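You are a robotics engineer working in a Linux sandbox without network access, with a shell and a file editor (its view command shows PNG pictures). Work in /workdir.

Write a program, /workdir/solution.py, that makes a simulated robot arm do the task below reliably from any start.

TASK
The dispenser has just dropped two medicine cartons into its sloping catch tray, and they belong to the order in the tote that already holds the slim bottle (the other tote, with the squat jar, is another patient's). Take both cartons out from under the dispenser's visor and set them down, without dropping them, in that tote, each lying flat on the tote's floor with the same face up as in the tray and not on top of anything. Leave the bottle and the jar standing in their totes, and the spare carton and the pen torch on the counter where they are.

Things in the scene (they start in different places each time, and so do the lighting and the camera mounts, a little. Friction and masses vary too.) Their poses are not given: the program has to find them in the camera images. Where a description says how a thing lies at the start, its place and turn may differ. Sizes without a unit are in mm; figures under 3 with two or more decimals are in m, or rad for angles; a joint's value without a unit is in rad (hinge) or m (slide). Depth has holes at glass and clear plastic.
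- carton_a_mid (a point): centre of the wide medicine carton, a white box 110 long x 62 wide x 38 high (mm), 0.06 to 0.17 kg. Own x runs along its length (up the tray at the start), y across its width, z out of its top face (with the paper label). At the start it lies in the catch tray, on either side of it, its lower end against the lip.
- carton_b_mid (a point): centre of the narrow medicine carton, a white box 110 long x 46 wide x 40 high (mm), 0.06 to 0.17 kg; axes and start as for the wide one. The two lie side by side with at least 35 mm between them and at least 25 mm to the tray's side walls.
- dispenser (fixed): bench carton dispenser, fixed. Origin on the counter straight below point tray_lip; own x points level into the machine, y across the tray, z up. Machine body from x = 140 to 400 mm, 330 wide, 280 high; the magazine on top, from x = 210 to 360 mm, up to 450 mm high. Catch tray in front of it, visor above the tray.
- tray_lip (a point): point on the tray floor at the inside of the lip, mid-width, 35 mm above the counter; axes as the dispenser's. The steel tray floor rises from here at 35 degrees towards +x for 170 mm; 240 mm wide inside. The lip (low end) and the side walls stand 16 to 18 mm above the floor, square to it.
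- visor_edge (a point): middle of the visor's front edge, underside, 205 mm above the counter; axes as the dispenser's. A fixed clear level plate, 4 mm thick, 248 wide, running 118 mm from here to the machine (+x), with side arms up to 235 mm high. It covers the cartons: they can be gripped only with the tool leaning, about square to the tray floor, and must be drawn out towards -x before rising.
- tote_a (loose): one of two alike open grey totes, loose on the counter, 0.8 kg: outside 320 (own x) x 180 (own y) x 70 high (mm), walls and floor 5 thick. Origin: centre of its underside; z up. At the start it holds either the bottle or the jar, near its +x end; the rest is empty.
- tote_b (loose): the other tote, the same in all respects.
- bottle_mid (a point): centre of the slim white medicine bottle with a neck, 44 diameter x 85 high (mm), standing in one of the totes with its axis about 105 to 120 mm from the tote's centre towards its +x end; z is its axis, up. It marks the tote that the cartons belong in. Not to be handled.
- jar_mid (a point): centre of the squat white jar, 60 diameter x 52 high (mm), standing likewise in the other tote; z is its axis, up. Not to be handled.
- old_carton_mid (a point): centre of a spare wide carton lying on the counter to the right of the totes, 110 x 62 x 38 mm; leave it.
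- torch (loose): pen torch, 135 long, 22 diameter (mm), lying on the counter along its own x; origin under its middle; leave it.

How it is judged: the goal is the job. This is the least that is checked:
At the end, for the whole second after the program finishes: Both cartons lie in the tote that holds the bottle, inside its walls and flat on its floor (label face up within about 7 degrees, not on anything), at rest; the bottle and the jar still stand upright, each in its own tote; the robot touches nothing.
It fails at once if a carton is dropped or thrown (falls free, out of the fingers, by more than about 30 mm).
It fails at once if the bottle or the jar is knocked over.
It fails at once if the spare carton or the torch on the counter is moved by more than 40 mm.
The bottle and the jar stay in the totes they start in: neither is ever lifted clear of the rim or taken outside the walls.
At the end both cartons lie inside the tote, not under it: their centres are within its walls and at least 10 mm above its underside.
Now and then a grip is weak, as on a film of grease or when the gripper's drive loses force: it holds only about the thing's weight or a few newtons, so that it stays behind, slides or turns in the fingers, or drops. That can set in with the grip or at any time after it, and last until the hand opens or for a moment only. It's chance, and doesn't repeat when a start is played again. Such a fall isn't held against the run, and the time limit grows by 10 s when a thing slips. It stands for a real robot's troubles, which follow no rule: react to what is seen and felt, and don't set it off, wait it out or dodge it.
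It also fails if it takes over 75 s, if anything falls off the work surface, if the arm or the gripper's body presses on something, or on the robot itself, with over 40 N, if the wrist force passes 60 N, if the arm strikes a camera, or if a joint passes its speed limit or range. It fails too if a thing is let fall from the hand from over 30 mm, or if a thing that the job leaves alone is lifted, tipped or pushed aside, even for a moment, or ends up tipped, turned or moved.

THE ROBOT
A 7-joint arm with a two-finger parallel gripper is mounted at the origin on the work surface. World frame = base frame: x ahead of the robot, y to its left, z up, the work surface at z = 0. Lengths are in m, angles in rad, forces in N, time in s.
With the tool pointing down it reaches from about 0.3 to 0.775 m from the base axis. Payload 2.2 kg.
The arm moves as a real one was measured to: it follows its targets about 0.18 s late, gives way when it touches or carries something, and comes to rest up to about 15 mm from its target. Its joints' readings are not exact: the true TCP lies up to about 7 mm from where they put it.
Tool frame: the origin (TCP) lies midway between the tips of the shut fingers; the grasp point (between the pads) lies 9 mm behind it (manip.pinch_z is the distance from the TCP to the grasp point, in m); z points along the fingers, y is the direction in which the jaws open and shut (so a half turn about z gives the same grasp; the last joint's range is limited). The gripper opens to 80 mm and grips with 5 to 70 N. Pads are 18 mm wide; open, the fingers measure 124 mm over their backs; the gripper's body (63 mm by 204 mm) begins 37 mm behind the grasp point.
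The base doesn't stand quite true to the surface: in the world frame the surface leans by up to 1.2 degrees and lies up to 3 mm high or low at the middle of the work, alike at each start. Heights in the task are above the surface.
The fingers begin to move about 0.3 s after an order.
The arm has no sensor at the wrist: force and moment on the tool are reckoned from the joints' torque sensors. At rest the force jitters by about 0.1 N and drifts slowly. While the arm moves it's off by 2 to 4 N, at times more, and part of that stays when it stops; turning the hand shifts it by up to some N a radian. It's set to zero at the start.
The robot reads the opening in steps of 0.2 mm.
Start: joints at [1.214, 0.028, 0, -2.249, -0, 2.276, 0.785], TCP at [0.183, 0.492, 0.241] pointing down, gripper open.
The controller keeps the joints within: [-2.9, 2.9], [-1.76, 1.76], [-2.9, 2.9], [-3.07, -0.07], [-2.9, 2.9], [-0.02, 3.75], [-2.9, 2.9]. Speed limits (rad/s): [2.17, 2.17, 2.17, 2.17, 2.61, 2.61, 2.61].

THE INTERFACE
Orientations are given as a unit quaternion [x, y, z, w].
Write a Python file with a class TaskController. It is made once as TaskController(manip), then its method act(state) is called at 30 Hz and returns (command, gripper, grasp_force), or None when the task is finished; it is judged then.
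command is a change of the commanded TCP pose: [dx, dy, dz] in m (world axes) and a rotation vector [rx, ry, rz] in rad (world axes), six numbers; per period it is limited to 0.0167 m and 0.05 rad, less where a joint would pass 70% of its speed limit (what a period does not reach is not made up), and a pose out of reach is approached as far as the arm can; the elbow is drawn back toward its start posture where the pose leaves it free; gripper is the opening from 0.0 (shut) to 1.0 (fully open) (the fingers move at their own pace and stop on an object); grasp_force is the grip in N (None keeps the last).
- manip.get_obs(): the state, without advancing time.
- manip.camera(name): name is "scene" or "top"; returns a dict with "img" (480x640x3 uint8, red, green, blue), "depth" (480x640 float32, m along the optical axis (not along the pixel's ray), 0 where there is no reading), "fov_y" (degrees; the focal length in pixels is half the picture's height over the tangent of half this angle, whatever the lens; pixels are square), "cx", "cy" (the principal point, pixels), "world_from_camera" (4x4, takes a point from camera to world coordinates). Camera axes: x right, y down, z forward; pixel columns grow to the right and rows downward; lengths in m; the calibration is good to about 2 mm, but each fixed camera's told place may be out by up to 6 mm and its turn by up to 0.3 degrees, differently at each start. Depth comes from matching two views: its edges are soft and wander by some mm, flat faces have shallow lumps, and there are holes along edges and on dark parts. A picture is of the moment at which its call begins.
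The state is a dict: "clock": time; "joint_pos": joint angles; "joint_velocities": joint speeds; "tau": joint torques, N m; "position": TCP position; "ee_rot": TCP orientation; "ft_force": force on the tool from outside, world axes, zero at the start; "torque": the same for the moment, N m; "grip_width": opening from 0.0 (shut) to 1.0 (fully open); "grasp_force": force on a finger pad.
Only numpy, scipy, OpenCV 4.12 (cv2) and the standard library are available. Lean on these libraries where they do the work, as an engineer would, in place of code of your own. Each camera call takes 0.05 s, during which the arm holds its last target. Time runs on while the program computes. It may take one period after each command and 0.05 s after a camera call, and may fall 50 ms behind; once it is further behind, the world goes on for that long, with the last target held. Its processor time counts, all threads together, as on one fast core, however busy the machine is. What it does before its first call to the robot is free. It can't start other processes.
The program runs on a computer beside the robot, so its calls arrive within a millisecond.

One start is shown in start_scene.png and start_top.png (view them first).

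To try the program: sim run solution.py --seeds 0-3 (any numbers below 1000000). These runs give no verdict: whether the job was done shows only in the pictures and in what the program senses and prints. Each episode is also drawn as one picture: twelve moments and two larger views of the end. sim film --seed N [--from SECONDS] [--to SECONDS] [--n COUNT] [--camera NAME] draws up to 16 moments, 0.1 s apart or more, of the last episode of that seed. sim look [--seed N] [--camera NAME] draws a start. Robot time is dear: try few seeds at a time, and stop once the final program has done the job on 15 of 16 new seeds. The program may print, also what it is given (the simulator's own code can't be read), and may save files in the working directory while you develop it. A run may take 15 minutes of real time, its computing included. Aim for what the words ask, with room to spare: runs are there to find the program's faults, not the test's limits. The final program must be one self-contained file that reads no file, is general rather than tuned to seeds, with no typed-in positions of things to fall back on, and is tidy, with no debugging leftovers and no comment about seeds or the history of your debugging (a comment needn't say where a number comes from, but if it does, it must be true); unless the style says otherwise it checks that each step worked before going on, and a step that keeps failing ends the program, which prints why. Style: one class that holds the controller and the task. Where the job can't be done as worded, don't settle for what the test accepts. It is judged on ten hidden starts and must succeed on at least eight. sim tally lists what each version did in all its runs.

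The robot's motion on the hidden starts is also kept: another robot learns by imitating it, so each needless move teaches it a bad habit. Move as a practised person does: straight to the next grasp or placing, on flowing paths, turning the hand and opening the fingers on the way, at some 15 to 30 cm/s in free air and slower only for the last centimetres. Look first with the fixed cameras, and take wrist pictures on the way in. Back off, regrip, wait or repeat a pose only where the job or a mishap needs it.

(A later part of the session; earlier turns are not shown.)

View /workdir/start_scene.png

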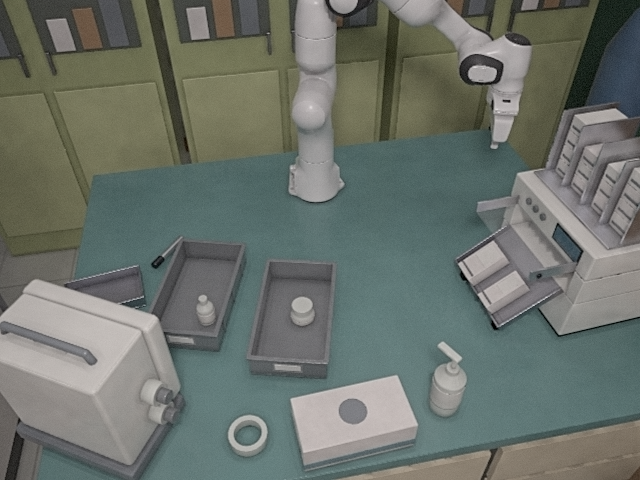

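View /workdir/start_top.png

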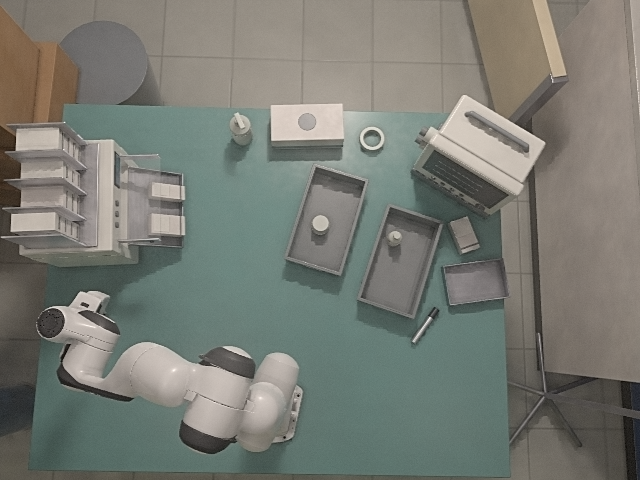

        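if event is None:
            yield from self._hold(0.4, lambda: self._resistance([0, 0, 1]) > 5, correct=True)
        if self.target[2] < height - 0.03 and event != "stayed":
            self._give_way([0, 0, 1])
        print('down', event, round((self.target[2] - end[2]) * 1e3, 1)) #DBG
        if event not in (None, "touched"):
            return event
        if self.target[2] > end[2] + 0.005:
            # The carton has slid or turned: held lightly, it is pressed flat on its support.
            self.phase = 'press', 0 #DBG
            self.grip_force = LIGHT_GRIP
            yield from self._follow([(end, SLOW)], lambda _: self._resistance([0, 0, 1]) > 20)
            yield from self._hold(0.25, correct=True)
            self._give_way([0, 0, 1])
            print('pressed', round((self.target[2] - end[2]) * 1e3, 1)) #DBG
        return None

    def _release(self):
        width = self._width()
        self.opening = min(MAX_OPENING, width + 2 * RELEASE_GAP)
        self.phase = 'open', 0 #DBG
        yield from self._hold(1.5, lambda: self._width() > width + 0.001, correct=True)
        if self._width() <= width + 0.001:
            raise RuntimeError("the fingers do not open")

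    def _let_go_at(self, pick, width):
        """Open the fingers after a weak grip, first putting the carton back if they still hold it."""
        self.phase = 'back', 0 #DBG
        held = self._width() > width - 0.008
        if not held:
            self.opening = min(MAX_OPENING, width + 0.02)
        yield from self._follow([(self._pose(pick, (0, 0, 0.002 if held else 0.025)), 0.7 * MEDIUM)],
                                lambda _: self._resistance(pick[:3, 2]) > 20)
        yield from self._hold(0.2, correct=True)
        self.opening = min(MAX_OPENING, width + 0.02)
        yield from self._hold(2.0, lambda: self._width() > self.opening - 0.002, correct=True)

    def _withdraw(self):
        self.phase = 'up', 0 #DBG
        yield from self._follow(self._way_up(0.2))
        yield from self._hold(0.2)
        return self._check_placed()

    def _check_placed(self):
        """The top face of the carton just set down must show in depth where a flat carton's would."""
        name = self.unchecked.pop()
        face = self._grid(np.linspace(-0.4, 0.4, 11), np.linspace(-0.25, 0.25, 5), [0.5]) * CARTONS[name]
        for camera in reversed(CAMERAS):
            behind = self._behind(self._view(camera), self._apply(self.cartons[name], face))
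            there, gone = np.mean(np.abs(behind) < 0.01), np.mean(behind > 0.02)
            print('check', name, camera, round(there, 2), round(gone, 2)) #DBG
            if there > 0.4 and gone < 0.1:
                return None
        return name, "is not seen lying flat in the tote"

    def _find_again(self, name, order):
        """Move out of the cameras' way, find a carton that is not where it should be, and plan anew."""
        self.phase = 'look', 0 #DBG
        self.placed.discard(name)
        self.in_tray.discard(name)
        if self.opening == 0 or self._width() < self.opening - 0.004:
            self.opening = min(MAX_OPENING, self._width() + 2 * RELEASE_GAP)
        yield from self._follow(self._route(self.lookout, HIGH_Z))
        yield from self._hold(0.2)
        self.opening = MAX_OPENING
        views = {camera: self._view(camera, 2) for camera in CAMERAS}
        self.looks = getattr(self, 'looks', []) + [(name, dict(self.cartons), views)] #DBG
        other = self.cartons[next(n for n in order if n != name)]
        score, frame = max((found for found in self._match_in_tray(views, name)
                            if np.linalg.norm(found[1][:3, 3] - other[:3, 3]) > 0.05), key=lambda found: found[0])
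        if score > 0.7:
            self.in_tray.add(name)
        else:
            frame = self._locate(views, name)
        self.cartons[name] = frame
        self._map_solids(self._cloud(views["top"]), name)

        inside = np.linalg.solve(self.tote, frame)
        print('found', round(score, 2), (inside[:3, 3] * 1e3).round(), inside[2, :3].round(2)) #DBG
        if (inside[2, 2] > np.cos(np.radians(5)) and inside[2, 3] < FLOOR_Z + CARTONS[name][2] / 2 + 0.005
                and (np.abs(inside[:2, 3]) < TOTE_INSIDE / 2).all()):
            self.spots[name] = np.r_[inside[:2, 3], np.arctan2(inside[1, 0], inside[0, 0])]
            self.placed.add(name)
        if not self._plan_spots([n for n in order if n not in self.placed]):
            self.placed.discard(name)
            if not self._plan_spots([n for n in order if n not in self.placed]):
                raise RuntimeError("there is no room left for the cartons in the tote")
        self.state = self.manip.get_obs()

    # ------------------------------------------------------------------ paths

    def _mouth(self, pick):
        """The pose in front of the visor through which the hand goes to and from a carton in the tray."""
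        y = np.linalg.solve(self.dispenser, pick)[1, 3]
        return self._pose(self.dispenser @ self._rigid([MOUTH_X, y, MOUTH_Z], [0, -MOUTH_LEAN, 0]))

    @staticmethod
    def _raised(pose, z=HIGH_Z):
        return np.r_[pose[:2], z, pose[3:]]

    def _way_up(self, height):
        """Legs that draw the hand back along its fingers, and then up to a height."""
        back = np.r_[Rotation.from_euler("ZYX", self.target[3:]).apply([0, 0, 1]), 0, 0, 0]
        if self.target[2] > height - 0.02:
            return []
        clear = self.target + back * min(0.11, height - self.target[2])
        return [(self.target + 0.02 * back, MEDIUM), (self._raised(clear, height), 0.85 * FAST)]

    def _route(self, goal, height):
        """Legs to a pose in free air, around the dispenser's corner if that is in the way."""
        legs = self._way_up(height)
        ends = self._apply(np.linalg.inv(self.dispenser), np.array([self.target[:3], goal[:3]]))
        if (ends[:, :2] > CORNER[:2]).all(1).any():
            legs.append((self._pose(self.dispenser, CORNER), FAST))
        return legs + [(goal, FAST)]

    def _tote_grasp(self, name, yaw):
        """The grasp at a carton's spot in the tote that takes the smaller turn from `yaw`."""
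        options = self.tote @ self._frame(*self.spots[name], FLOOR_Z + HOLD_Z) @ self._frame(0, 0, [0, np.pi])
        return min(options, key=lambda f: abs(self._pose(f)[3] - yaw) + 10 * (abs(self._last_joint(f)) > 2.5))

    # ------------------------------------------------------------------ control

    def _width(self):
        return self.state["grip_width"] * MAX_OPENING

    def _hand(self, state=None):
        """The tool frame as it really stands."""
        state = state or self.state
        reported = self._rigid(state["position"], Rotation.from_quat(state["ee_rot"]).as_rotvec())
        frame = np.linalg.solve(self.counter, reported)
        frame[:3, 3] += self.offset
        return frame

    def _resistance(self, direction):
        """How hard something has lately begun to push the hand in a direction, from force and lag, in N."""
        forces = np.array(self.forces)
        push = forces[-2:].mean(0) - np.median(forces[:20], 0) - TOOL_STIFFNESS[0] * self.error[:3]
        return push @ direction

    def _give_way(self, direction):
        """Stop pressing on: along `direction`, ask for the place where the hand is."""
        along = (self._hand()[:3, 3] - self.target[:3]) @ direction
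        self.target = self.target + np.r_[along * np.array(direction), 0, 0, 0]

    def _hold(self, seconds, until=lambda: False, correct=False):
        end = self.state["clock"] + seconds
        while self.state["clock"] < end and not until():
            yield self._command(self.target, correct)

    def _follow(self, legs, watch=lambda progress: None):
        """Run through the legs with rounded corners, more slowly where a joint could not keep up.
        `watch` is told how many legs are done; if it returns something, the move ends with that."""
        poses = np.array([self.target] + [pose for pose, _ in legs])
        moves = np.diff(poses, axis=0)
        durations = np.maximum(np.linalg.norm(moves[:, :3], axis=1) / [speed for _, speed in legs],
                               np.linalg.norm(moves[:, 3:], axis=1) / TURN_SPEED)
        knots = np.r_[0, np.cumsum(durations.clip(PERIOD))]
        blend = np.linspace(-0.5, 0.5, 25) * BLEND_TIME
        time, clock, advance = blend[0], self.state["clock"] - PERIOD, PERIOD
        while time < knots[-1] + blend[-1]:
            advance = min(self.state["clock"] - clock, 1.5 * PERIOD, 0.75 * advance / max(self.load, 0.01))
            advance = max(advance, 0.1 * PERIOD)
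            time, clock = time + advance, self.state["clock"]
            event = watch(np.interp(time - DELAY - 2 * EASE, knots, range(len(knots))))
            if event:
                return event
            if np.linalg.norm(self.error[:3]) > 0.05:
                raise RuntimeError("the arm does not follow its path")
            yield self._command(np.array([np.interp(time + blend, knots, axis).mean() for axis in poses.T]))
        return None

    def _command(self, pose, correct=True):
        """This period's command towards `pose`. The arm is asked for a little more than the path,
        to overcome its friction and drag, and what error remains is fed back."""
        self.target, now = pose, self.manip.get_obs()["clock"]
        position = self._apply(self.counter, pose[:3] - self.offset)
        rotation = Rotation.from_matrix(self.counter[:3, :3]) * Rotation.from_euler("ZYX", pose[3:] + [0, 0, np.pi])
        measured = self.state["position"], Rotation.from_quat(self.state["ee_rot"])
        step, gap = (np.r_[position - p, (rotation * r.inv()).as_rotvec()]
                     for p, r in (self.asked or measured, measured))
        self.asked = position, rotation
        self.steps.append(np.r_[now, step])
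        clocks, steps = np.split(np.array(self.steps), [1], axis=1)
        age = ((self.state["clock"] - clocks - DELAY) / EASE).clip(0)
        self.error = gap - (steps * (1 + age) * np.exp(-age)).sum(0)
        age = (now + PERIOD / 2 - clocks) / EASE
        velocity = (steps * age * np.exp(-age)).sum(0) / EASE

        joints = self.state["joint_pos"] + DELAY * self.state["joint_velocities"]
        jacobian = self._jacobian(joints)
        inverse = jacobian.T @ np.linalg.inv(jacobian @ jacobian.T + 1e-4 * np.eye(6))
        self.load = np.abs(inverse @ step / JOINT_STEPS).max()
        if correct:
            drift = (np.eye(7) - inverse @ jacobian) @ (ELBOW_PULL * (self.start_joints - joints))
            speeds = inverse @ velocity + drift
            turns = (speeds + I_GAIN * inverse @ self.error) * PERIOD
            self.sliding = np.clip(self.sliding + turns / REVERSAL, -1, 1)
            torque = FRICTION * self.sliding + JOINT_DRAG * speeds + jacobian.T @ (TOOL_DRAG * velocity)
            stiffness = np.diag(JOINT_STIFFNESS) + jacobian.T * TOOL_STIFFNESS @ jacobian
            lead = jacobian @ np.linalg.solve(stiffness, torque) - 2 * EASE * velocity + P_GAIN * self.error
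            step = step + lead - self.lead + I_GAIN * PERIOD * self.error
            self.lead = lead

        # What the limits per period do not allow now is sent later.
        wanted = self.owed + step
        step = wanted / max(1, np.abs(inverse @ wanted / JOINT_STEPS).max(),
                            np.linalg.norm(wanted[:3]) / 0.016, np.linalg.norm(wanted[3:]) / 0.048)
        self.owed = wanted - step
        return step

    def _jacobian(self, joints):
        frames = np.array(list(accumulate(self.links @ self._frame(0, 0, joints, LINKS[:, 1]), np.matmul)))
        axes, origins = frames[:, :3, 2], frames[:, :3, 3]
        return np.c_[np.cross(axes, origins[-1] + TOOL_LENGTH * axes[-1] - origins), axes].T

    def _sight_hand(self, camera):
        """Correct the hand's position from where one camera sees the mark on the wrist, if it can."""
        hand = self._hand(self.manip.get_obs())
        mark = self._apply(hand, MARK)
        if (self.camera_poses[camera][:3, 3] - mark) @ hand[:3, 1] < 0:
            return
        view = self._view(camera)
        if self.sighted_at is not None:
            self.offset_variance += np.eye(3) * (0.0002 + 0.005 * np.linalg.norm(mark - self.sighted_at)) ** 2
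        self.sighted_at = mark
        expected = self._project(view, mark)
        middle = np.rint(expected)
        patch = cv2.getRectSubPix(view["grey"], (41, 41), tuple(middle))
        around = cv2.morphologyEx(cv2.GaussianBlur(patch, (0, 0), 0.7), cv2.MORPH_CLOSE, np.ones((7, 7)))
        darkness = 1 - patch / around.clip(1)
        count, labels, stats, _ = cv2.connectedComponentsWithStats((darkness > 0.4).astype(np.uint8))
        blobs = [ndimage.center_of_mass((darkness - 0.2).clip(0) * ndimage.binary_dilation(labels == k))[::-1]
                 for k in range(1, count) if 8 < stats[k, cv2.CC_STAT_AREA] < 60]
        slope = (self._project(view, mark + 0.001 * np.eye(3)) - expected).T / 0.001
        weight = np.linalg.inv(slope @ self.offset_variance @ slope.T + 0.25 ** 2 * np.eye(2))
        miss = min((middle - 20 + blob - expected for blob in blobs), key=lambda m: m @ weight @ m, default=None)
        if miss is None or miss @ weight @ miss > 8: print('sight', camera, round(self.state['clock'], 2), miss) #DBG
        if miss is not None and miss @ weight @ miss < 20:
            gain = self.offset_variance @ slope.T @ weight
            self.offset = self.offset + gain @ miss
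            self.offset_variance -= gain @ slope @ self.offset_variance

    # ------------------------------------------------------------------ where the cartons go

    def _plan_spots(self, names):
        """Find the roomiest spots for the cartons still to be set down, in that order. False if there are none."""
        if not names:
            return True
        turn = self._pose(self.tote)[3] - self._pose(self.tray)[3]

        def rate(layouts):
            lying, rooms, cost = {name: self.spots[name] for name in self.placed}, [], 0
            for name, spots in zip(names, layouts.swapaxes(0, 1)):
                size = CARTONS[name]
                tips = FINGER_HALF, size[1] / 2 + RELEASE_GAP + TIP_THICKNESS
                rooms.append(self._room(spots, size))
                rooms += [self._gap(spots, half, lying[n], CARTONS[n] / 2) for n in lying for half in (size / 2, tips)]
                lying[name] = spots
                cost += 0.0005 * (np.abs(np.sin(spots[:, 2] + turn)) + np.abs(np.sin(2 * spots[:, 2])))
            return np.min(rooms, 0).clip(max=AMPLE_ROOM) - cost

        bounds = np.array([0.11, 0.04, np.pi / 2])
        room, layout = self._evolve(rate, self.random.uniform(-bounds, bounds, (12000, len(names), 3)),
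                                    np.outer(np.geomspace(0.015, 0.0005, 30), [1, 1, 15]), 200)
        self.spots.update(zip(names, layout))
        self.dbg4 = room; print('plan', round(room * 1e3, 1), (self.bottle * 1e3).round()) #DBG
        return room > 0.001

    def _room(self, spots, size):
        """The room that a carton, and the hand on it, leave at each [x, y, yaw] in the tote."""
        carton, fingers = size / 2, (FINGER_HALF, size[1] / 2 + RELEASE_GAP + FINGER_THICKNESS)
        cos, sin = np.abs(np.cos(spots[:, 2])), np.abs(np.sin(spots[:, 2]))
        rooms = [self._gap(spots, half, np.r_[self.bottle, 0], (0, 0)) - radius - BOTTLE_MARGIN
                 for half, radius in ((carton, BOTTLE_RADIUS), (fingers, BOTTLE_RADIUS), (BODY_HALF, NECK_RADIUS))]
        for half in (carton, fingers):
            rooms.append(TOTE_INSIDE[0] / 2 - np.abs(spots[:, 0]) - half[0] * cos - half[1] * sin)
            rooms.append(TOTE_INSIDE[1] / 2 - np.abs(spots[:, 1]) - half[0] * sin - half[1] * cos)

        frames = self.tote @ self._frame(*spots.T)
        centres, jaws = frames[:, :2, 3], frames[:, :2, 1]
        reach = np.linalg.norm(centres, axis=1)
        ahead = centres / reach[:, None]
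        wrist = centres - 0.09 * ahead
        low, high = self.distance_maps
        discs = ((low, centres + 0.08 * jaws, 0.035), (low, centres - 0.08 * jaws, 0.035), (high, centres, 0.06),
                 (high, wrist, 0.07), (high, wrist + 0.08 * ahead[:, ::-1] * [-1, 1], 0.06))
        rooms += [self._sample(distances, points[:, ::-1] / MAP_CELL + MAP_HALF) - radius
                  for distances, points, radius in discs]
        return np.min(rooms + [MAX_REACH - reach], 0)

    def _map_surroundings(self, cloud):
        """Plan views of the distance to what the gripper's body, and the wrist above it, could strike."""
        points = cloud[::2, ::2].reshape(-1, 3)
        points = points[points[:, 2] > RIM_Z - 0.005]
        for tote in self.totes:
            points = points[(np.abs(self._apply(np.linalg.inv(tote), points)[:, :2]) > TOTE_INSIDE / 2 + 0.03).any(1)]
        points = np.r_[points, self._visor_points()]
        self.distance_maps = []
        for z in (0, 0.18):
            free = np.ones((2 * MAP_HALF + 1,) * 2)
            cells = np.rint(points[points[:, 2] > z, :2] / MAP_CELL).clip(-MAP_HALF, MAP_HALF) + MAP_HALF
            free[tuple(cells.astype(int).T)] = 0
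            self.distance_maps.append(ndimage.distance_transform_edt(free) * MAP_CELL)

    def _visor_points(self):
        edge = self._outline(VISOR_SIZE, VISOR_Z, 0.01)[0][:, 0]
        return self._apply(self.dispenser, edge + [VISOR_X + VISOR_SIZE[0] / 2, 0, 0])

    # ------------------------------------------------------------------ a carton that has fallen

    def _grasps(self, name):
        """Grasps in a carton's frame, on its faces and over its ends' edges. The first two suit the tote."""
        size = CARTONS[name]
        grasps = [self._frame(0, 0, 0, HOLD_Z - size[2] / 2)]
        for roll in (0, np.pi / 2):
            side = self._rigid([0, 0, 0], [roll, 0, 0])
            inset = np.abs(size @ side[:3, :3]) / 2 - 0.018
            for angle in np.radians(np.arange(0, 360, 45)):
                point = np.rint([np.sin(angle), 0, np.cos(angle)]) * inset
                shifts = (0, -0.03, 0.03) if point[0] == 0 else (0,)
                grasps += [side @ self._rigid(point + [shift, 0, 0], [0, angle, 0]) for shift in shifts]
        return (np.array(grasps)[:, None] @ self._frame(0, 0, [0, np.pi])).reshape(-1, 4, 4)

    def _plan_regrasp(self, name):
        """A grasp on a fallen carton, and where to rest it on the counter (None if it can go to the tote)."""
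        grasps = self._grasps(name)
        picks, widths = self.cartons[name] @ grasps, np.abs(grasps[:, :3, 1]) @ CARTONS[name]
        room = self._hand_room(picks, widths)
        print('regrasp rooms', np.sort(room)[-4:].round(3), room[:2].round(3)) #DBG
        direct = [i for i in (0, 1) if room[i] > 0]
        if direct:
            return grasps[min(direct, key=lambda i: abs(self._last_joint(picks[i])))], None
        if room.max() < -0.004:
            raise RuntimeError(f"the {name} carton lies where the fingers cannot get at it")
        return self._plan_rest(name, grasps[room > min(0.002, room.max() - 0.001)])

    def _plan_rest(self, name, grasps):
        """The grasp, and the lie on bare counter, that leave the fewest quarter turns to bring the label up."""
        size, top = CARTONS[name], self.first_views["top"]
        bare = ndimage.distance_transform_edt(top["pale"] < 0.86 * top["grey"]) * top["pose"][2, 3] / top["focal"]
        reach, bearing = self._grid(np.linspace(0.36, 0.66, 11), np.radians(np.arange(-60, 50, 4))).T
        places = np.c_[reach * np.cos(bearing), reach * np.sin(bearing), 0 * reach]
        space = self._sample(bare, self._project(top, places))
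        places = places[np.argsort(-space)[:min(25, np.sum(space > 0.07))]]

        lies = np.tile(np.eye(4), (24, 1, 1))
        lies[:, :3, :3] = Rotation.create_group("O").as_matrix()
        lies[:, 2, 3] = np.abs(lies[:, 2, :3]) @ size / 2
        spots = [self._frame(x, y, yaw) for x, y, _ in places for yaw in np.radians([0, 30, 60])]
        rests = (np.reshape(spots, (-1, 1, 4, 4)) @ lies).reshape(-1, 4, 4)
        turns_left = np.where(rests[:, 2, 2] > 0.9, 0, np.where(np.abs(rests[:, 2, 0]) > 0.9, 1, 2))
        options = []
        for grasp in grasps:
            pick, hands = self.cartons[name] @ grasp, rests @ grasp
            room = self._hand_room(hands, np.full(len(hands), size @ np.abs(grasp[:3, 1])))
            outward = np.maximum(0, -np.sum(hands[:, :2, 2] * hands[:, :2, 3], 1))
            cost = (3 * turns_left + np.linalg.norm(hands[:, :2, 3] - pick[:2, 3], axis=1) + outward
                    + 0.2 * np.abs(self._last_joint(hands) - self._last_joint(pick)) + 5 * np.linalg.norm(grasp[:3, 3]))
            options += [(cost[i], grasp, rests[i]) for i in np.flatnonzero(room > 0.003)]
        if not options:
            raise RuntimeError(f"there is no room on the counter to turn the {name} carton")
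        return min(options, key=lambda option: option[0])[1:]

    def _map_solids(self, cloud, name=None):
        """Points on everything that stands on the counter, except for the named carton."""
        points = cloud[::2, ::2].reshape(-1, 3)
        points = points[(np.abs(points - [0.55, 0, 0.23]) < [0.35, 0.6, 0.21]).all(1)]
        if name:
            points = points[self._outside(self.cartons[name], CARTONS[name], points).max(-1) > 0.015]
        walls = np.concatenate([self._outline(TOTE_INSIDE + thickness, z, 0.005)[0][:, 0]
                                for thickness in (0, 0.01) for z in np.linspace(0.01, RIM_Z, 9)])
        for tote in self.totes:
            beyond = np.abs(self._apply(np.linalg.inv(tote), points)[:, :2]) - TOTE_INSIDE / 2
            points = np.r_[points[np.abs(beyond.max(1)) > 0.02], self._apply(tote, walls)]
        self.solids = cKDTree(np.r_[points, self._visor_points()])

    def _hand_room(self, grasps, widths):
        """The room around the opened hand at each grasp and on the way in; -1 if the arm cannot stand so."""
        room = np.full(len(grasps), -1.0)
        reach = np.linalg.norm(grasps[:, :2, 3], axis=1)
        usable = ((grasps[:, 2, 2] > np.cos(np.radians(55))) & (np.abs(self._last_joint(grasps)) < 2.1)
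                  & (reach < MAX_REACH))
        grasps, half = grasps[usable], np.minimum(widths[usable] + 0.02, MAX_OPENING) / 2
        # Spheres as [side of the jaws, y, z, radius]: the fingers, the body and the wrist.
        spheres = np.array([[s, s * r, z, r] for s in (-1, 1) for z, r in ((0.008, 0.008), (0.02, 0.009), (0.035, 0.012))]
                           + [[0, y, z, r] for z, r in ((0.064, 0.02), (0.095, 0.03)) for y in np.linspace(-0.08, 0.08, 9)]
                           + [[0, 0, z, 0.05] for z in (0.15, 0.2, 0.27)])
        local = np.zeros((len(grasps), len(spheres), 3))
        local[..., 1], local[..., 2] = np.outer(half, spheres[:, 0]) + spheres[:, 1], spheres[:, 2]
        back = grasps[:, :3, 2]
        inward = np.cross(back, np.cross(grasps[:, :3, 3] * [-1, -1, 0], back))
        wrist = grasps[:, :3, 3] + TOOL_LENGTH * back + 0.088 * inward / np.linalg.norm(inward, axis=1, keepdims=True)
        centres, radii = np.hstack([self._apply(grasps, local), wrist[:, None]]), np.r_[spheres[:, 3], 0.09]
        distances = [self.solids.query(centres + step * back[:, None], distance_upper_bound=0.11)[0]
                     for step in (0, 0.03, 0.08)]
        room[usable] = (np.min(distances + [centres[..., 2]], 0) - radii).min(-1)
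        return room

    def _locate(self, views, name):
        """The frame of a carton that may lie anywhere and anyhow: a box is fitted to what is new in depth."""
        size, other = CARTONS[name], next(n for n in CARTONS if n != name)
        points, eyes = [], []
        for camera, view in views.items():
            cloud, before = self._cloud(view), self.first_views[camera]["depth"]
            new = view["depth"] < cv2.erode(np.where(before > 0, before, np.inf), np.ones((3, 3))) - 0.012
            new |= (np.abs(self._apply(np.linalg.inv(self.tray), cloud) - [0.05, 0, 0.05]) < [0.07, 0.11, 0.025]).all(-1)
            new &= (np.abs(cloud - [0.5, 0, 0.085]) < [0.35, 0.6, 0.07]).all(-1)
            new &= self._outside(self.cartons[other], CARTONS[other], cloud).max(-1) > 0.012
            points.append(cloud[cv2.morphologyEx(new.astype(np.uint8), cv2.MORPH_OPEN, np.ones((4, 4))) > 0])
            eyes.append(np.tile(view["pose"][:3, 3], (len(points[-1]), 1)))
        points, eyes = np.concatenate(points), np.concatenate(eyes)
        if len(points) < 150:
            raise RuntimeError(f"the {name} carton is nowhere to be seen")
        middle = points[cKDTree(points).query_ball_point(points, 0.05, return_length=True).argmax()]
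        near = self.random.choice(np.flatnonzero(np.linalg.norm(points - middle, axis=1) < 0.085), 150)
        points, eyes = points[near], eyes[near]

        corners = self._grid(*[(-0.5, 0.5)] * 3) * size
        edges = self._grid(*[np.linspace(-0.5, 0.5, 9)] * 3)
        faces = np.sign(edges) * (np.abs(edges) == 0.5)
        edges, faces = (a[np.abs(faces).sum(1) == 2] for a in (edges * size, faces))
        slopes = [np.tanh(ndimage.gaussian_gradient_magnitude(view["pale"], 0.6) / 12) for view in views.values()]

        def fit_depth(guesses):
            frames = self._rigid(guesses[:, :3], guesses[:, 3:])
            local, eye = (self._apply(np.linalg.inv(frames), p) for p in (points, eyes))
            front = (local * np.sign(eye) - size / 2).max(-1)
            gaps = np.maximum(np.abs(front), (np.abs(local) - size / 2).max(-1))
            lowest = self._apply(frames, corners)[..., 2].min(-1)
            return -np.log1p((gaps / 0.006) ** 2).mean(-1) + 50 * lowest.clip(max=0)

        def fit_both(guesses):
            frames, score = self._rigid(guesses[:, :3], guesses[:, 3:]), 0.7 * fit_depth(guesses)
            for view, slope in zip(views.values(), slopes):
                eye = np.linalg.inv(frames)[:, :3] @ view["pose"][:, 3]
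                seen = (faces * eye[:, None] > size / 2).any(-1)
                shown = self._sample(slope, self._project(view, self._apply(frames, edges)))
                score += (shown * seen).sum(-1) / seen.sum(-1)
            return score

        def spreads(first, last):
            return np.outer(np.geomspace(first, last, 14), [1, 1, 1, 25, 25, 25])

        guesses = np.c_[self.random.normal(points.mean(0) - [0, 0, 0.01], 0.008, (1500, 3)),
                        Rotation.random(1500, self.random).as_rotvec()]
        rough = self._evolve(fit_depth, guesses, spreads(0.008, 0.001), 80)[1]
        rolled = Rotation.from_rotvec(rough[3:]) * Rotation.from_rotvec([[0, 0, 0], [np.pi / 2, 0, 0]])
        score, best = max((self._evolve(fit_both, np.r_[rough[:3], turn] + np.zeros((60, 1)), spreads(0.004, 0.0004), 60)
                           for turn in rolled.as_rotvec()), key=lambda fit: fit[0])
        self.dbg5 = score, fit_depth(best[None])[0] #DBG
        if score < 0.3:
            raise RuntimeError(f"nothing in the pictures fits the {name} carton")
        return self._label_out(views, self._rigid(best[:3], best[3:]), size)

    def _label_out(self, views, frame, size):
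        """Turn a fitted box so that z is out of the label: that face shows the stripe, or else is hidden."""
        line = self._grid([0], np.linspace(-0.3, 0.3, 9) * size[1], [size[2] / 2])
        stripes = np.array([line + [end * x, 0, 0] for end in (-1, 1) for x in STRIPE_X + np.linspace(-0.004, 0.004, 9)])
        options = []
        for face in (frame, frame @ np.diag([1, -1, -1, 1])):
            darkness, facing = 0, -1
            for view in views.values():
                sight = view["pose"][:3, 3] - face[:3, 3]
                cosine = face[:3, 2] @ sight / np.linalg.norm(sight)
                facing = max(facing, cosine)
                if cosine > 0.25:
                    before, on, after = (np.median(self._sample(view["grey"], self._project(
                        view, self._apply(face, stripes + [step, 0, 0]))), -1) for step in (-0.006, 0, 0.006))
                    darkness = max(darkness, (1 - on / np.minimum(before, after)).max())
            options.append(((darkness if darkness > 0.12 else 0, -facing), face))
            self.dbg5 += (darkness, facing) #DBG
        return max(options, key=lambda option: option[0])[1]

    # ------------------------------------------------------------------ the scene

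    def _survey(self):
        """Calibrate the cameras and find the totes, the bottle, the dispenser and the cartons."""
        views = self.first_views = {camera: self._view(camera, 2) for camera in CAMERAS}
        top = views["top"]
        clouds = {camera: self._cloud(view) for camera, view in views.items()}
        planes = {camera: self._counter_plane(cloud) for camera, cloud in clouds.items()}
        height = clouds["top"] @ [-planes["top"][0], -planes["top"][1], 1] - planes["top"][2]
        height = cv2.medianBlur(np.nan_to_num(height, nan=RIM_Z).astype(np.float32), 3)
        floors = cv2.morphologyEx((height < 0.022).astype(np.uint8), cv2.MORPH_OPEN, np.ones((5, 5)))
        totes = self._rectangles(top, floors, RIM_Z, TOTE_INSIDE - 0.01)[:2]
        if len(totes) < 2:
            raise RuntimeError("the two totes were not found")
        self.totes = self._calibrate(views, planes, totes)

        for camera, view in views.items():
            eye = view["pose"][2, 3]
            self.depth_scales[camera] = eye / (eye - self._counter_plane(self._cloud(view)) @ [0.45, 0, 1])
            view["depth"] *= self.depth_scales[camera]
            clouds[camera] = self._cloud(view)
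        self._find_bottle(top, clouds)
        self._find_dispenser(top, clouds["top"])
        self._map_surroundings(clouds["top"])
        self._map_solids(clouds["top"])

        wide, narrow = (self._match_in_tray(views, name) for name in CARTONS)
        best = max(zip(wide, narrow[::-1]), key=lambda pair: pair[0][0] + pair[1][0])
        self.dbg3 = [w[0] for w in wide + narrow] #DBG
        if min(score for score, _ in best) < 0.45:
            raise RuntimeError("the two cartons were not found in the tray")
        self.cartons = {name: frame for name, (_, frame) in zip(CARTONS, best)}

    @staticmethod
    def _counter_plane(cloud):
        """[a, b, c] of z = a x + b y + c, fitted to the bare counter within reach."""
        points = cloud[::3, ::3].reshape(-1, 3)
        points = points[(np.abs(points - [0.45, 0, 0]) < [0.4, 0.55, 0.035]).all(1)]
        for _ in range(5):
            terms = np.c_[points[:, :2], np.ones(len(points))]
            plane = np.linalg.lstsq(terms, points[:, 2], rcond=None)[0]
            misfit = points[:, 2] - terms @ plane
            points = points[np.abs(misfit) < 2.2 * misfit.std()]
        return plane

    def _calibrate(self, views, planes, totes):
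        """Fit the counter, both cameras and both totes to the rims; returns the totes' frames."""
        rim = np.r_[self._outline(TOTE_INSIDE + 2 * RIM_WIDTH, RIM_Z)[0], self._outline(TOTE_INSIDE, RIM_Z)[0][:, ::-1]]
        crest, outward = self._outline(TOTE_INSIDE + RIM_WIDTH, RIM_Z)
        crest, outward = np.tile(crest.mean(1), (2, 1)), np.r_[outward, -outward]

        def match(view, tote, reach, turns):
            steps = np.linspace(-reach, reach, round(reach / 0.00125) + 1)
            places = tote + self._grid(steps, steps, turns)
            return places[self._contrast(view, self._frame(*places.T), crest, crest + 0.009 * outward).argmax()]

        def rims_at(frames):
            return self._apply(frames, rim.reshape(-1, 3)).reshape(-1, 2, 3)

        totes = np.array([match(views["top"], tote, 0.0125, np.radians(np.arange(-4, 5))) for tote in totes])
        seen = {"top": totes, "scene": np.array([match(views["scene"], tote, 0.04, [0]) for tote in totes])}
        edges = {camera: self._edges(view, rims_at(self._frame(*seen[camera].T))) for camera, view in views.items()}
        told = {camera: view["pose"] for camera, view in views.items()}
        middle = totes.mean(0) * [1, 1, 0]
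        # How far each unknown may be out: two cameras' poses, the counter's height and lean, two totes.
        spread = np.r_[np.tile([0.003] * 3 + [0.0025] * 3, 2), 0.003, 0.02, 0.02, [0.03] * 6]

        def adopt(unknowns):
            """Sets the counter's and the views' poses, and returns the totes' frames."""
            x = unknowns * spread
            self.counter = self._rigid(middle + [0, 0, x[12]], [*x[13:15], 0]) @ self._rigid(-middle, [0, 0, 0])
            for camera, error in zip(CAMERAS, x[:12].reshape(2, 6)):
                views[camera]["pose"] = np.linalg.solve(self.counter, told[camera] @ self._rigid(error[:3], error[3:]))
            return self._frame(*(totes + x[15:].reshape(2, 3)).T)

        def misfit(unknowns):
            rims, parts = rims_at(adopt(unknowns)), [unknowns]
            for camera, view in views.items():
                up = view["pose"][:3, :3] @ told[camera][:3, :3].T @ [-planes[camera][0], -planes[camera][1], 1]
                parts += [np.arcsinh(self._edge_misfit(view, rims, edges[camera])), up[:2] / 0.002]
            return np.concatenate(parts)

        unknowns = np.zeros(len(spread))
        for _ in range(2):
            unknowns = least_squares(misfit, unknowns, max_nfev=10).x
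            frames = adopt(unknowns)
            edges = {camera: self._edges(view, rims_at(frames), reach=1.5) for camera, view in views.items()}
        for camera, view in views.items():
            if np.sum(np.abs(self._edge_misfit(view, rims_at(frames), edges[camera])) < 2) < 0.6 * len(rim):
                raise RuntimeError(f"the totes' rims do not fit in the {camera} camera")
            self.camera_poses[camera] = view["pose"]
        return frames

    def _find_bottle(self, top, clouds):
        """Choose the tote with the taller thing in it, and find where that thing stands."""
        contents = []
        for tote in self.totes:
            inside = []
            for camera in CAMERAS:
                points = self._apply(np.linalg.inv(tote), clouds[camera][clouds[camera][..., 2] > 0.03])
                inside.append(points[(np.abs(points) < [*(TOTE_INSIDE / 2 - 0.015), 0.11]).all(1)])
            if len(inside[0]) < 30:
                raise RuntimeError("a tote looks empty")
            spot, points = np.median(inside[0][:, :2], 0), np.concatenate(inside)
            heights = points[np.linalg.norm(points[:, :2] - spot, axis=1) < BOTTLE_RADIUS, 2]
            contents.append((np.percentile(heights, 92), spot, tote))
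        (low, _, _), (high, spot, self.tote) = sorted(contents, key=lambda content: content[0])
        if high - low < 0.004:
            raise RuntimeError("the bottle cannot be told from the jar")

        angles = np.linspace(0, 2 * np.pi, 32, endpoint=False)
        outward = np.c_[np.cos(angles), np.sin(angles), 0 * angles]
        eye = self._apply(np.linalg.inv(self.tote), top["pose"][:3, 3])
        outline = outward * BOTTLE_RADIUS
        outline[:, 2] = np.where(outward[:, :2] @ (eye[:2] - spot) > 0, FLOOR_Z, SHOULDER_Z)
        spots = spot + self._grid(*[np.linspace(-0.016, 0.016, 33)] * 2)
        score = self._contrast(top, self.tote @ self._frame(*spots.T, 0),
                               outline - 0.003 * outward, outline + 0.003 * outward)
        self.bottle = spots[score.argmax()]
        self.dbg2 = low, high, self.bottle - spot, score.max() #DBG

    def _find_dispenser(self, top, cloud):
        """The clear visor shows as a rectangular hole in the depth picture, next to the tall machine."""
        hole = cv2.morphologyEx((top["depth"] == 0).astype(np.uint8), cv2.MORPH_OPEN, np.ones((11, 11)))
        visors = self._rectangles(top, hole, VISOR_Z, VISOR_SIZE)
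        if not visors:
            raise RuntimeError("the dispenser's visor was not found")
        visor = visors[0]
        tall = self._apply(np.linalg.inv(self._frame(*visor)), cloud[cloud[..., 2] > 0.25])
        if np.median(tall[(np.abs(tall[:, :2]) < [0.12, 0.1]).all(1), 0]) < 0:
            visor[2] += np.pi
        top["hole"] = cv2.GaussianBlur(100 * (top["depth"] == 0).astype(np.float32), (0, 0), 0.8)
        segments, outward = self._outline(VISOR_SIZE, VISOR_Z)
        segments, spread = segments[outward[:, 0] < 0.5], np.array([0.004, 0.004, 0.04])

        def misfit(place, prior, edges):
            return np.r_[self._edge_misfit(top, self._apply(self._frame(*place), segments), edges), (place - prior) / spread]

        for _ in range(2):
            edges = self._edges(top, self._apply(self._frame(*visor), segments), "hole", 4.0)
            visor = least_squares(misfit, visor, args=(visor, edges), loss="cauchy", x_scale=spread, max_nfev=8).x
        self.dispenser = self._frame(*visor) @ self._frame(-VISOR_X - VISOR_SIZE[0] / 2, 0, 0)
        self.tray = self.dispenser @ self._rigid([0, 0, LIP_Z], [0, -SLOPE, 0])

    def _match_in_tray(self, views, name):
        """The best (score from 0 to 1, frame) for a carton against the lip, in each half of the tray."""
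        size = CARTONS[name]
        segments, outward = self._outline(size, size[2] / 2, 0.014)

        def flanks(places, gap):
            frames = self.tray @ self._frame(*places.T, size[2] / 2)
            return [self._apply(frames, segments.mean(1) + step * outward) for step in (-gap, gap)]

        def edge_score(places, gap):
            # Glare can make the steel tray the brighter side of an edge.
            steps = [np.subtract(*(self._sample(view["pale"], self._project(view, p)) for p in flanks(places, gap)))
                     for view in views.values()]
            return np.tanh(np.abs(steps) / 25).mean((0, 2))

        found, steps = [], np.linspace(-0.003, 0.003, 7)
        for side in (1, -1):
            places = self._grid([size[0] / 2], side * np.arange(0, 0.1, 0.002), np.radians(np.arange(-6, 7, 3)))
            inner, outer = (self._behind(views["top"], points) for points in flanks(places, 0.008))
            relief = np.nan_to_num(outer.clip(-0.04, 0.04) - np.abs(inner).clip(0, 0.04)).mean(-1) / 0.02
            score = (2 * edge_score(places, 0.0025) + relief) / 3
            places = places[score.argmax()] + self._grid(steps, steps, np.radians(np.arange(-4, 5)))
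            fine = edge_score(places, 0.0012)
            place = np.average(places, 0, np.maximum(fine - 0.95 * fine.max(), 0))
            found.append((score.max(), self.tray @ self._frame(*place, size[2] / 2)))
        return found

    # ------------------------------------------------------------------ pictures

    def _view(self, camera, shots=1):
        """The mean of a few pictures. Its "pale" image sets white and grey off from the green counter."""
        frames = [self.manip.camera(camera) for _ in range(shots)]
        red, green, _ = cv2.split(sum(frame["img"].astype(np.float32) for frame in frames) / shots)
        readings = sum((frame["depth"] > 0).astype(np.float32) for frame in frames).clip(1)
        return {"grey": (red + green) / 2, "pale": 2 * red - green,
                "depth": sum(frame["depth"] for frame in frames) / readings * self.depth_scales.get(camera, 1),
                "focal": len(red) / 2 / np.tan(np.radians(frames[0]["fov_y"]) / 2),
                "centre": np.array([frames[0]["cx"], frames[0]["cy"]]),
                "pose": self.camera_poses.get(camera, frames[0]["world_from_camera"])}

    @staticmethod
    def _project(view, points):
        local = (points - view["pose"][:3, 3]) @ view["pose"][:3, :3]
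        return local[..., :2] / local[..., 2:] * view["focal"] + view["centre"]

    @staticmethod
    def _rays(view, pixels):
        return (pixels - view["centre"]) / view["focal"] @ view["pose"][:3, :2].T + view["pose"][:3, 2]

    @staticmethod
    def _sample(image, pixels, order=1):
        return ndimage.map_coordinates(image, [pixels[..., 1], pixels[..., 0]], order=order, mode="nearest")

    def _cloud(self, view):
        """The point seen at each pixel; NaN where there is no depth."""
        pixels = np.dstack(np.indices(view["depth"].shape)[::-1])
        depth = np.where(view["depth"] > 0, view["depth"], np.nan)
        return view["pose"][:3, 3] + self._rays(view, pixels) * depth[..., None]

    def _behind(self, view, points):
        """How far behind each point the seen surface lies; NaN where there is no depth."""
        depth = self._sample(view["depth"], self._project(view, points), 0)
        return np.where(depth > 0, depth, np.nan) - (points - view["pose"][:3, 3]) @ view["pose"][:3, 2]

    def _rectangles(self, view, mask, z, size):
        """[x, y, yaw] of the mask's patches that are about `size` large at height z, best first."""
        found = []
        for contour in cv2.findContours(mask, cv2.RETR_LIST, cv2.CHAIN_APPROX_SIMPLE)[0]:
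            if cv2.contourArea(contour) < 500:
                continue
            rays, eye = self._rays(view, contour[:, 0]), view["pose"][:3, 3]
            points = eye[:2] + rays[:, :2] * (z - eye[2]) / rays[:, 2:]
            centre, sides, angle = cv2.minAreaRect(points.astype(np.float32))
            if (sides[0] > sides[1]) != (size[0] > size[1]):
                sides, angle = sides[::-1], angle + 90
            found.append((np.abs(sides - size).sum(), *centre, np.radians(angle)))
        return [np.array(place) for misfit, *place in sorted(found) if misfit < 0.07]

    def _contrast(self, view, frames, bright, dark):
        """For each frame, how clearly the model's bright points outshine their dark partners."""
        bright, dark = (self._sample(view["pale"], self._project(view, self._apply(frames, points)))
                        for points in (bright, dark))
        return np.tanh((bright - dark) / 30).mean(-1)

    def _edges(self, view, segments, channel="pale", reach=2.0):
        """Find steps, bright on the left, near the segments: which have one, its pixel and its normal."""
        ends = self._project(view, segments)
        along = ends[:, 1] - ends[:, 0]
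        normals = along[:, ::-1] * [1, -1] / np.linalg.norm(along, axis=1, keepdims=True)
        offsets = np.arange(-reach - 0.75, reach + 0.8, 0.25)
        pixels = (ends[:, None, None, 0] + along[:, None, None] * np.linspace(0.1, 0.9, 8)[:, None, None]
                  + normals[:, None, None] * offsets[:, None])
        profile = self._sample(view[channel], pixels).mean(1)
        step = profile[:, 6:] - profile[:, :-6]
        peak = step.argmax(1)
        good = np.flatnonzero((step.max(1) > 10) & (peak > 0) & (peak < step.shape[1] - 1))
        weights = np.maximum(step[good] - 0.7 * step[good].max(1, keepdims=True), 0)
        shift = weights @ offsets[3:-3] / weights.sum(1)
        return good, ends[good].mean(1) + normals[good] * shift[:, None], normals[good]

    def _edge_misfit(self, view, segments, edges):
        """The segments' distances from their edges, in units of the edges' noise."""
        good, pixels, normals = edges
        return ((self._project(view, segments[good].mean(1)) - pixels) * normals).sum(1) / 0.4

    # ------------------------------------------------------------------ geometry

    @staticmethod
    def _frame(x, y, yaw, z=0.0):
        """A level frame, or a stack of them if the arguments are arrays."""
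        x, y, yaw, z = np.broadcast_arrays(x, y, yaw, z)
        frame = np.tile(np.eye(4), x.shape + (1, 1))
        frame[..., 0, 0] = frame[..., 1, 1] = np.cos(yaw)
        frame[..., 1, 0], frame[..., 0, 1] = np.sin(yaw), -np.sin(yaw)
        frame[..., :3, 3] = np.stack([x, y, z], -1)
        return frame

    @staticmethod
    def _rigid(shift, rotvec):
        frame = np.tile(np.eye(4), np.shape(shift)[:-1] + (1, 1))
        frame[..., :3, :3], frame[..., :3, 3] = Rotation.from_rotvec(rotvec).as_matrix(), shift
        return frame

    @staticmethod
    def _apply(frame, points):
        """Points taken out of a frame, or out of each of a stack of frames."""
        shift = frame[:3, 3] if frame.ndim == 2 else frame[:, None, :3, 3]
        return points @ np.swapaxes(frame[..., :3, :3], -1, -2) + shift

    @staticmethod
    def _last_joint(grasps):
        """About where the last joint stands at each grasp."""
        bearing, yaw = (np.arctan2(grasps[..., 1, column], grasps[..., 0, column]) for column in (3, 0))
        return (np.pi / 4 + bearing - yaw + np.pi) % (2 * np.pi) - np.pi

    def _pose(self, grasp, point=(0, 0, 0)):
        """The pose at a point of a grasp's frame, with its yaw wound as the last joint would have it."""
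        _, pitch, roll = Rotation.from_matrix(grasp[:3, :3]).as_euler("ZYX")
        yaw = np.pi / 4 + np.arctan2(grasp[1, 3], grasp[0, 3]) - self._last_joint(grasp)
        return np.r_[self._apply(grasp, np.array(point)), yaw, pitch, roll]

    def _outside(self, frame, size, points):
        """How far the points lie outside a box, along each of its axes."""
        return np.abs(self._apply(np.linalg.inv(frame), points)) - size / 2

    @staticmethod
    def _gap(a, half_a, b, half_b):
        """The gap between rectangles at [x, y, yaw] a and b (broadcast); negative if they overlap."""
        dx, dy, turn = np.moveaxis(b - a, -1, 0)
        cos, sin = np.abs(np.cos(turn)), np.abs(np.sin(turn))
        gaps = []
        for yaw, own, other in ((a[..., 2], half_a, half_b), (b[..., 2], half_b, half_a)):
            along = np.abs(dx * np.cos(yaw) + dy * np.sin(yaw)) - own[0] - other[0] * cos - other[1] * sin
            across = np.abs(dy * np.cos(yaw) - dx * np.sin(yaw)) - own[1] - other[0] * sin - other[1] * cos
            gaps.append(np.where((along > 0) & (across > 0), np.hypot(along, across), np.maximum(along, across)))
        return np.maximum(*gaps)

    @staticmethod
    def _grid(*axes):
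        """All combinations of the axes' values, one to a row."""
        return np.stack(np.meshgrid(*axes, indexing="ij"), -1).reshape(-1, len(axes))

    @staticmethod
    def _outline(size, z, piece=0.03):
        """A level rectangle as short anticlockwise segments, and their outward normals."""
        corners = np.array([[1, -1], [1, 1], [-1, 1], [-1, -1], [1, -1]]) * size[:2] / 2
        segments, normals = [], []
        for a, b in zip(corners, corners[1:]):
            length = np.linalg.norm(b - a)
            knots = np.linspace([*a, z], [*b, z], max(round(length / piece), 2) + 1)
            segments += zip(knots, knots[1:])
            normals += [np.array([b[1] - a[1], a[0] - b[0], 0]) / length] * (len(knots) - 1)
        return np.array(segments), np.array(normals)

    def _evolve(self, rate, guesses, spreads, keep):
        """Search a rugged rating: keep the best guesses and jitter them by each spread in turn."""
        for spread in spreads:
            kept = guesses[np.argsort(-rate(guesses))[:keep]]
            guesses = np.concatenate([kept] + [self.random.normal(kept, spread) for _ in range(3)])
        ratings = rate(guesses)
        return ratings.max(), guesses[ratings.argmax()]
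E
echo 'cp src.py dev.py; grep -v "#DBG" src.py > solution.py' > build.sh; sh build.sh
sed -i "s/'looks', 'first')/'looks', 'first_views')/" p_log.py
cat > t5.py <<'E'
import pickle,time,sys
exec(open('dev.py').read())
np.set_printoptions(precision=2,suppress=True,linewidth=200)
def show(c,views,f,size,col=(0,0,255)):
    out=[]
    for n,v in views.items():
        u=c._project(v,f[:3,3]); im=cv2.resize(cv2.getRectSubPix(v['grey'],(81,81),tuple(u)),None,fx=4,fy=4,interpolation=cv2.INTER_CUBIC); im=cv2.cvtColor(im.clip(0,255).astype(np.uint8),cv2.COLOR_GRAY2BGR)
        P=c._grid(*[(-.5,.5)]*3); U=((c._project(v,c._apply(f,P*size))-u+40.5)*4).astype(int)
        for i in range(8):
            for j in range(i):
                if abs(P[i]-P[j]).sum()==1: cv2.line(im,tuple(U[i]),tuple(U[j]),(0,255,0) if P[i,2]+P[j,2]==1 else col,1)
        out.append(im)
    return np.hstack(out)
def restore(d):
    c=TaskController(None)
    for k in('tote','totes','tray','dispenser','bottle','camera_poses','depth_scales','counter'): setattr(c,k,d[k])
    c.first_views=d.get('first_views') or d['first']; return c
if __name__=='__main__':
  ims=[]
  for n in sys.argv[1:]:
    d=pickle.load(open(f'data/run{n}.pkl','rb')); c=restore(d)
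    if 'first' in d:
        name,_,views=d['looks'][1]; o=[k for k in CARTONS if k!=name][0]; c.cartons={k:f@c._frame(0,0,0,CARTONS[k][2]/2) for k,f in d['cartons'].items()}
        if any(l['phase'][0]=='open' for l in d['log']): c.cartons[o]=c.tote@c._frame(*d['spots'][o],.005+CARTONS[o][2]/2)
        looks=[(name,c.cartons,views)]
    else: looks=d['looks']
    for name,c.cartons,views in looks:
        t=time.time()
        try:
            f=c._locate(views,name); print(n,name,'%.2f'%(time.time()-t),np.array(c.dbg5),f[:3,3]*1e3,f[2,:3],[round(s,2) for s,_ in c._match_in_tray(views,name)]); ims.append(show(c,views,f,CARTONS[name])); cv2.putText(ims[-1],n,(5,25),0,.9,(0,255,255),2)
            c.cartons[name]=f; c._map_solids(c._cloud(views['top']),name); t=time.time(); g,r=c._plan_regrasp(name); print('   ',c._pose(f@g),None if r is None else (c._pose(r@g),r[2,:3]),'%.2f'%(time.time()-t))
        except RuntimeError as e: print(n,e)
  while len(ims)%3: ims.append(0*ims[0])
  cv2.imwrite('pics/a.png',np.vstack([np.hstack(ims[i:i+3]) for i in range(0,len(ims),3)]))
E
OMP_NUM_THREADS=1 python3 t5.py 40 41 42 43 44 45 46 47
```

View /workdir/pics/a.png

```text
Traceback (most recent call last):
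  File "/workdir/t5.py", line 30, in <module>
    f=c._locate(views,name); print(n,name,'%.2f'%(time.time()-t),np.array(c.dbg5),f[:3,3]*1e3,f[2,:3],[round(s,2) for s,_ in c._match_in_tray(views,name)]); ims.append(show(c,views,f,CARTONS[name])); cv2.putText(ims[-1],n,(5,25),0,.9,(0,255,255),2)
  File "<string>", line 654, in _locate
  File "scipy/spatial/_ckdtree.pyx", line 560, in scipy.spatial._ckdtree.cKDTree.__init__
ValueError: data must be finite, check for nan or inf values
```

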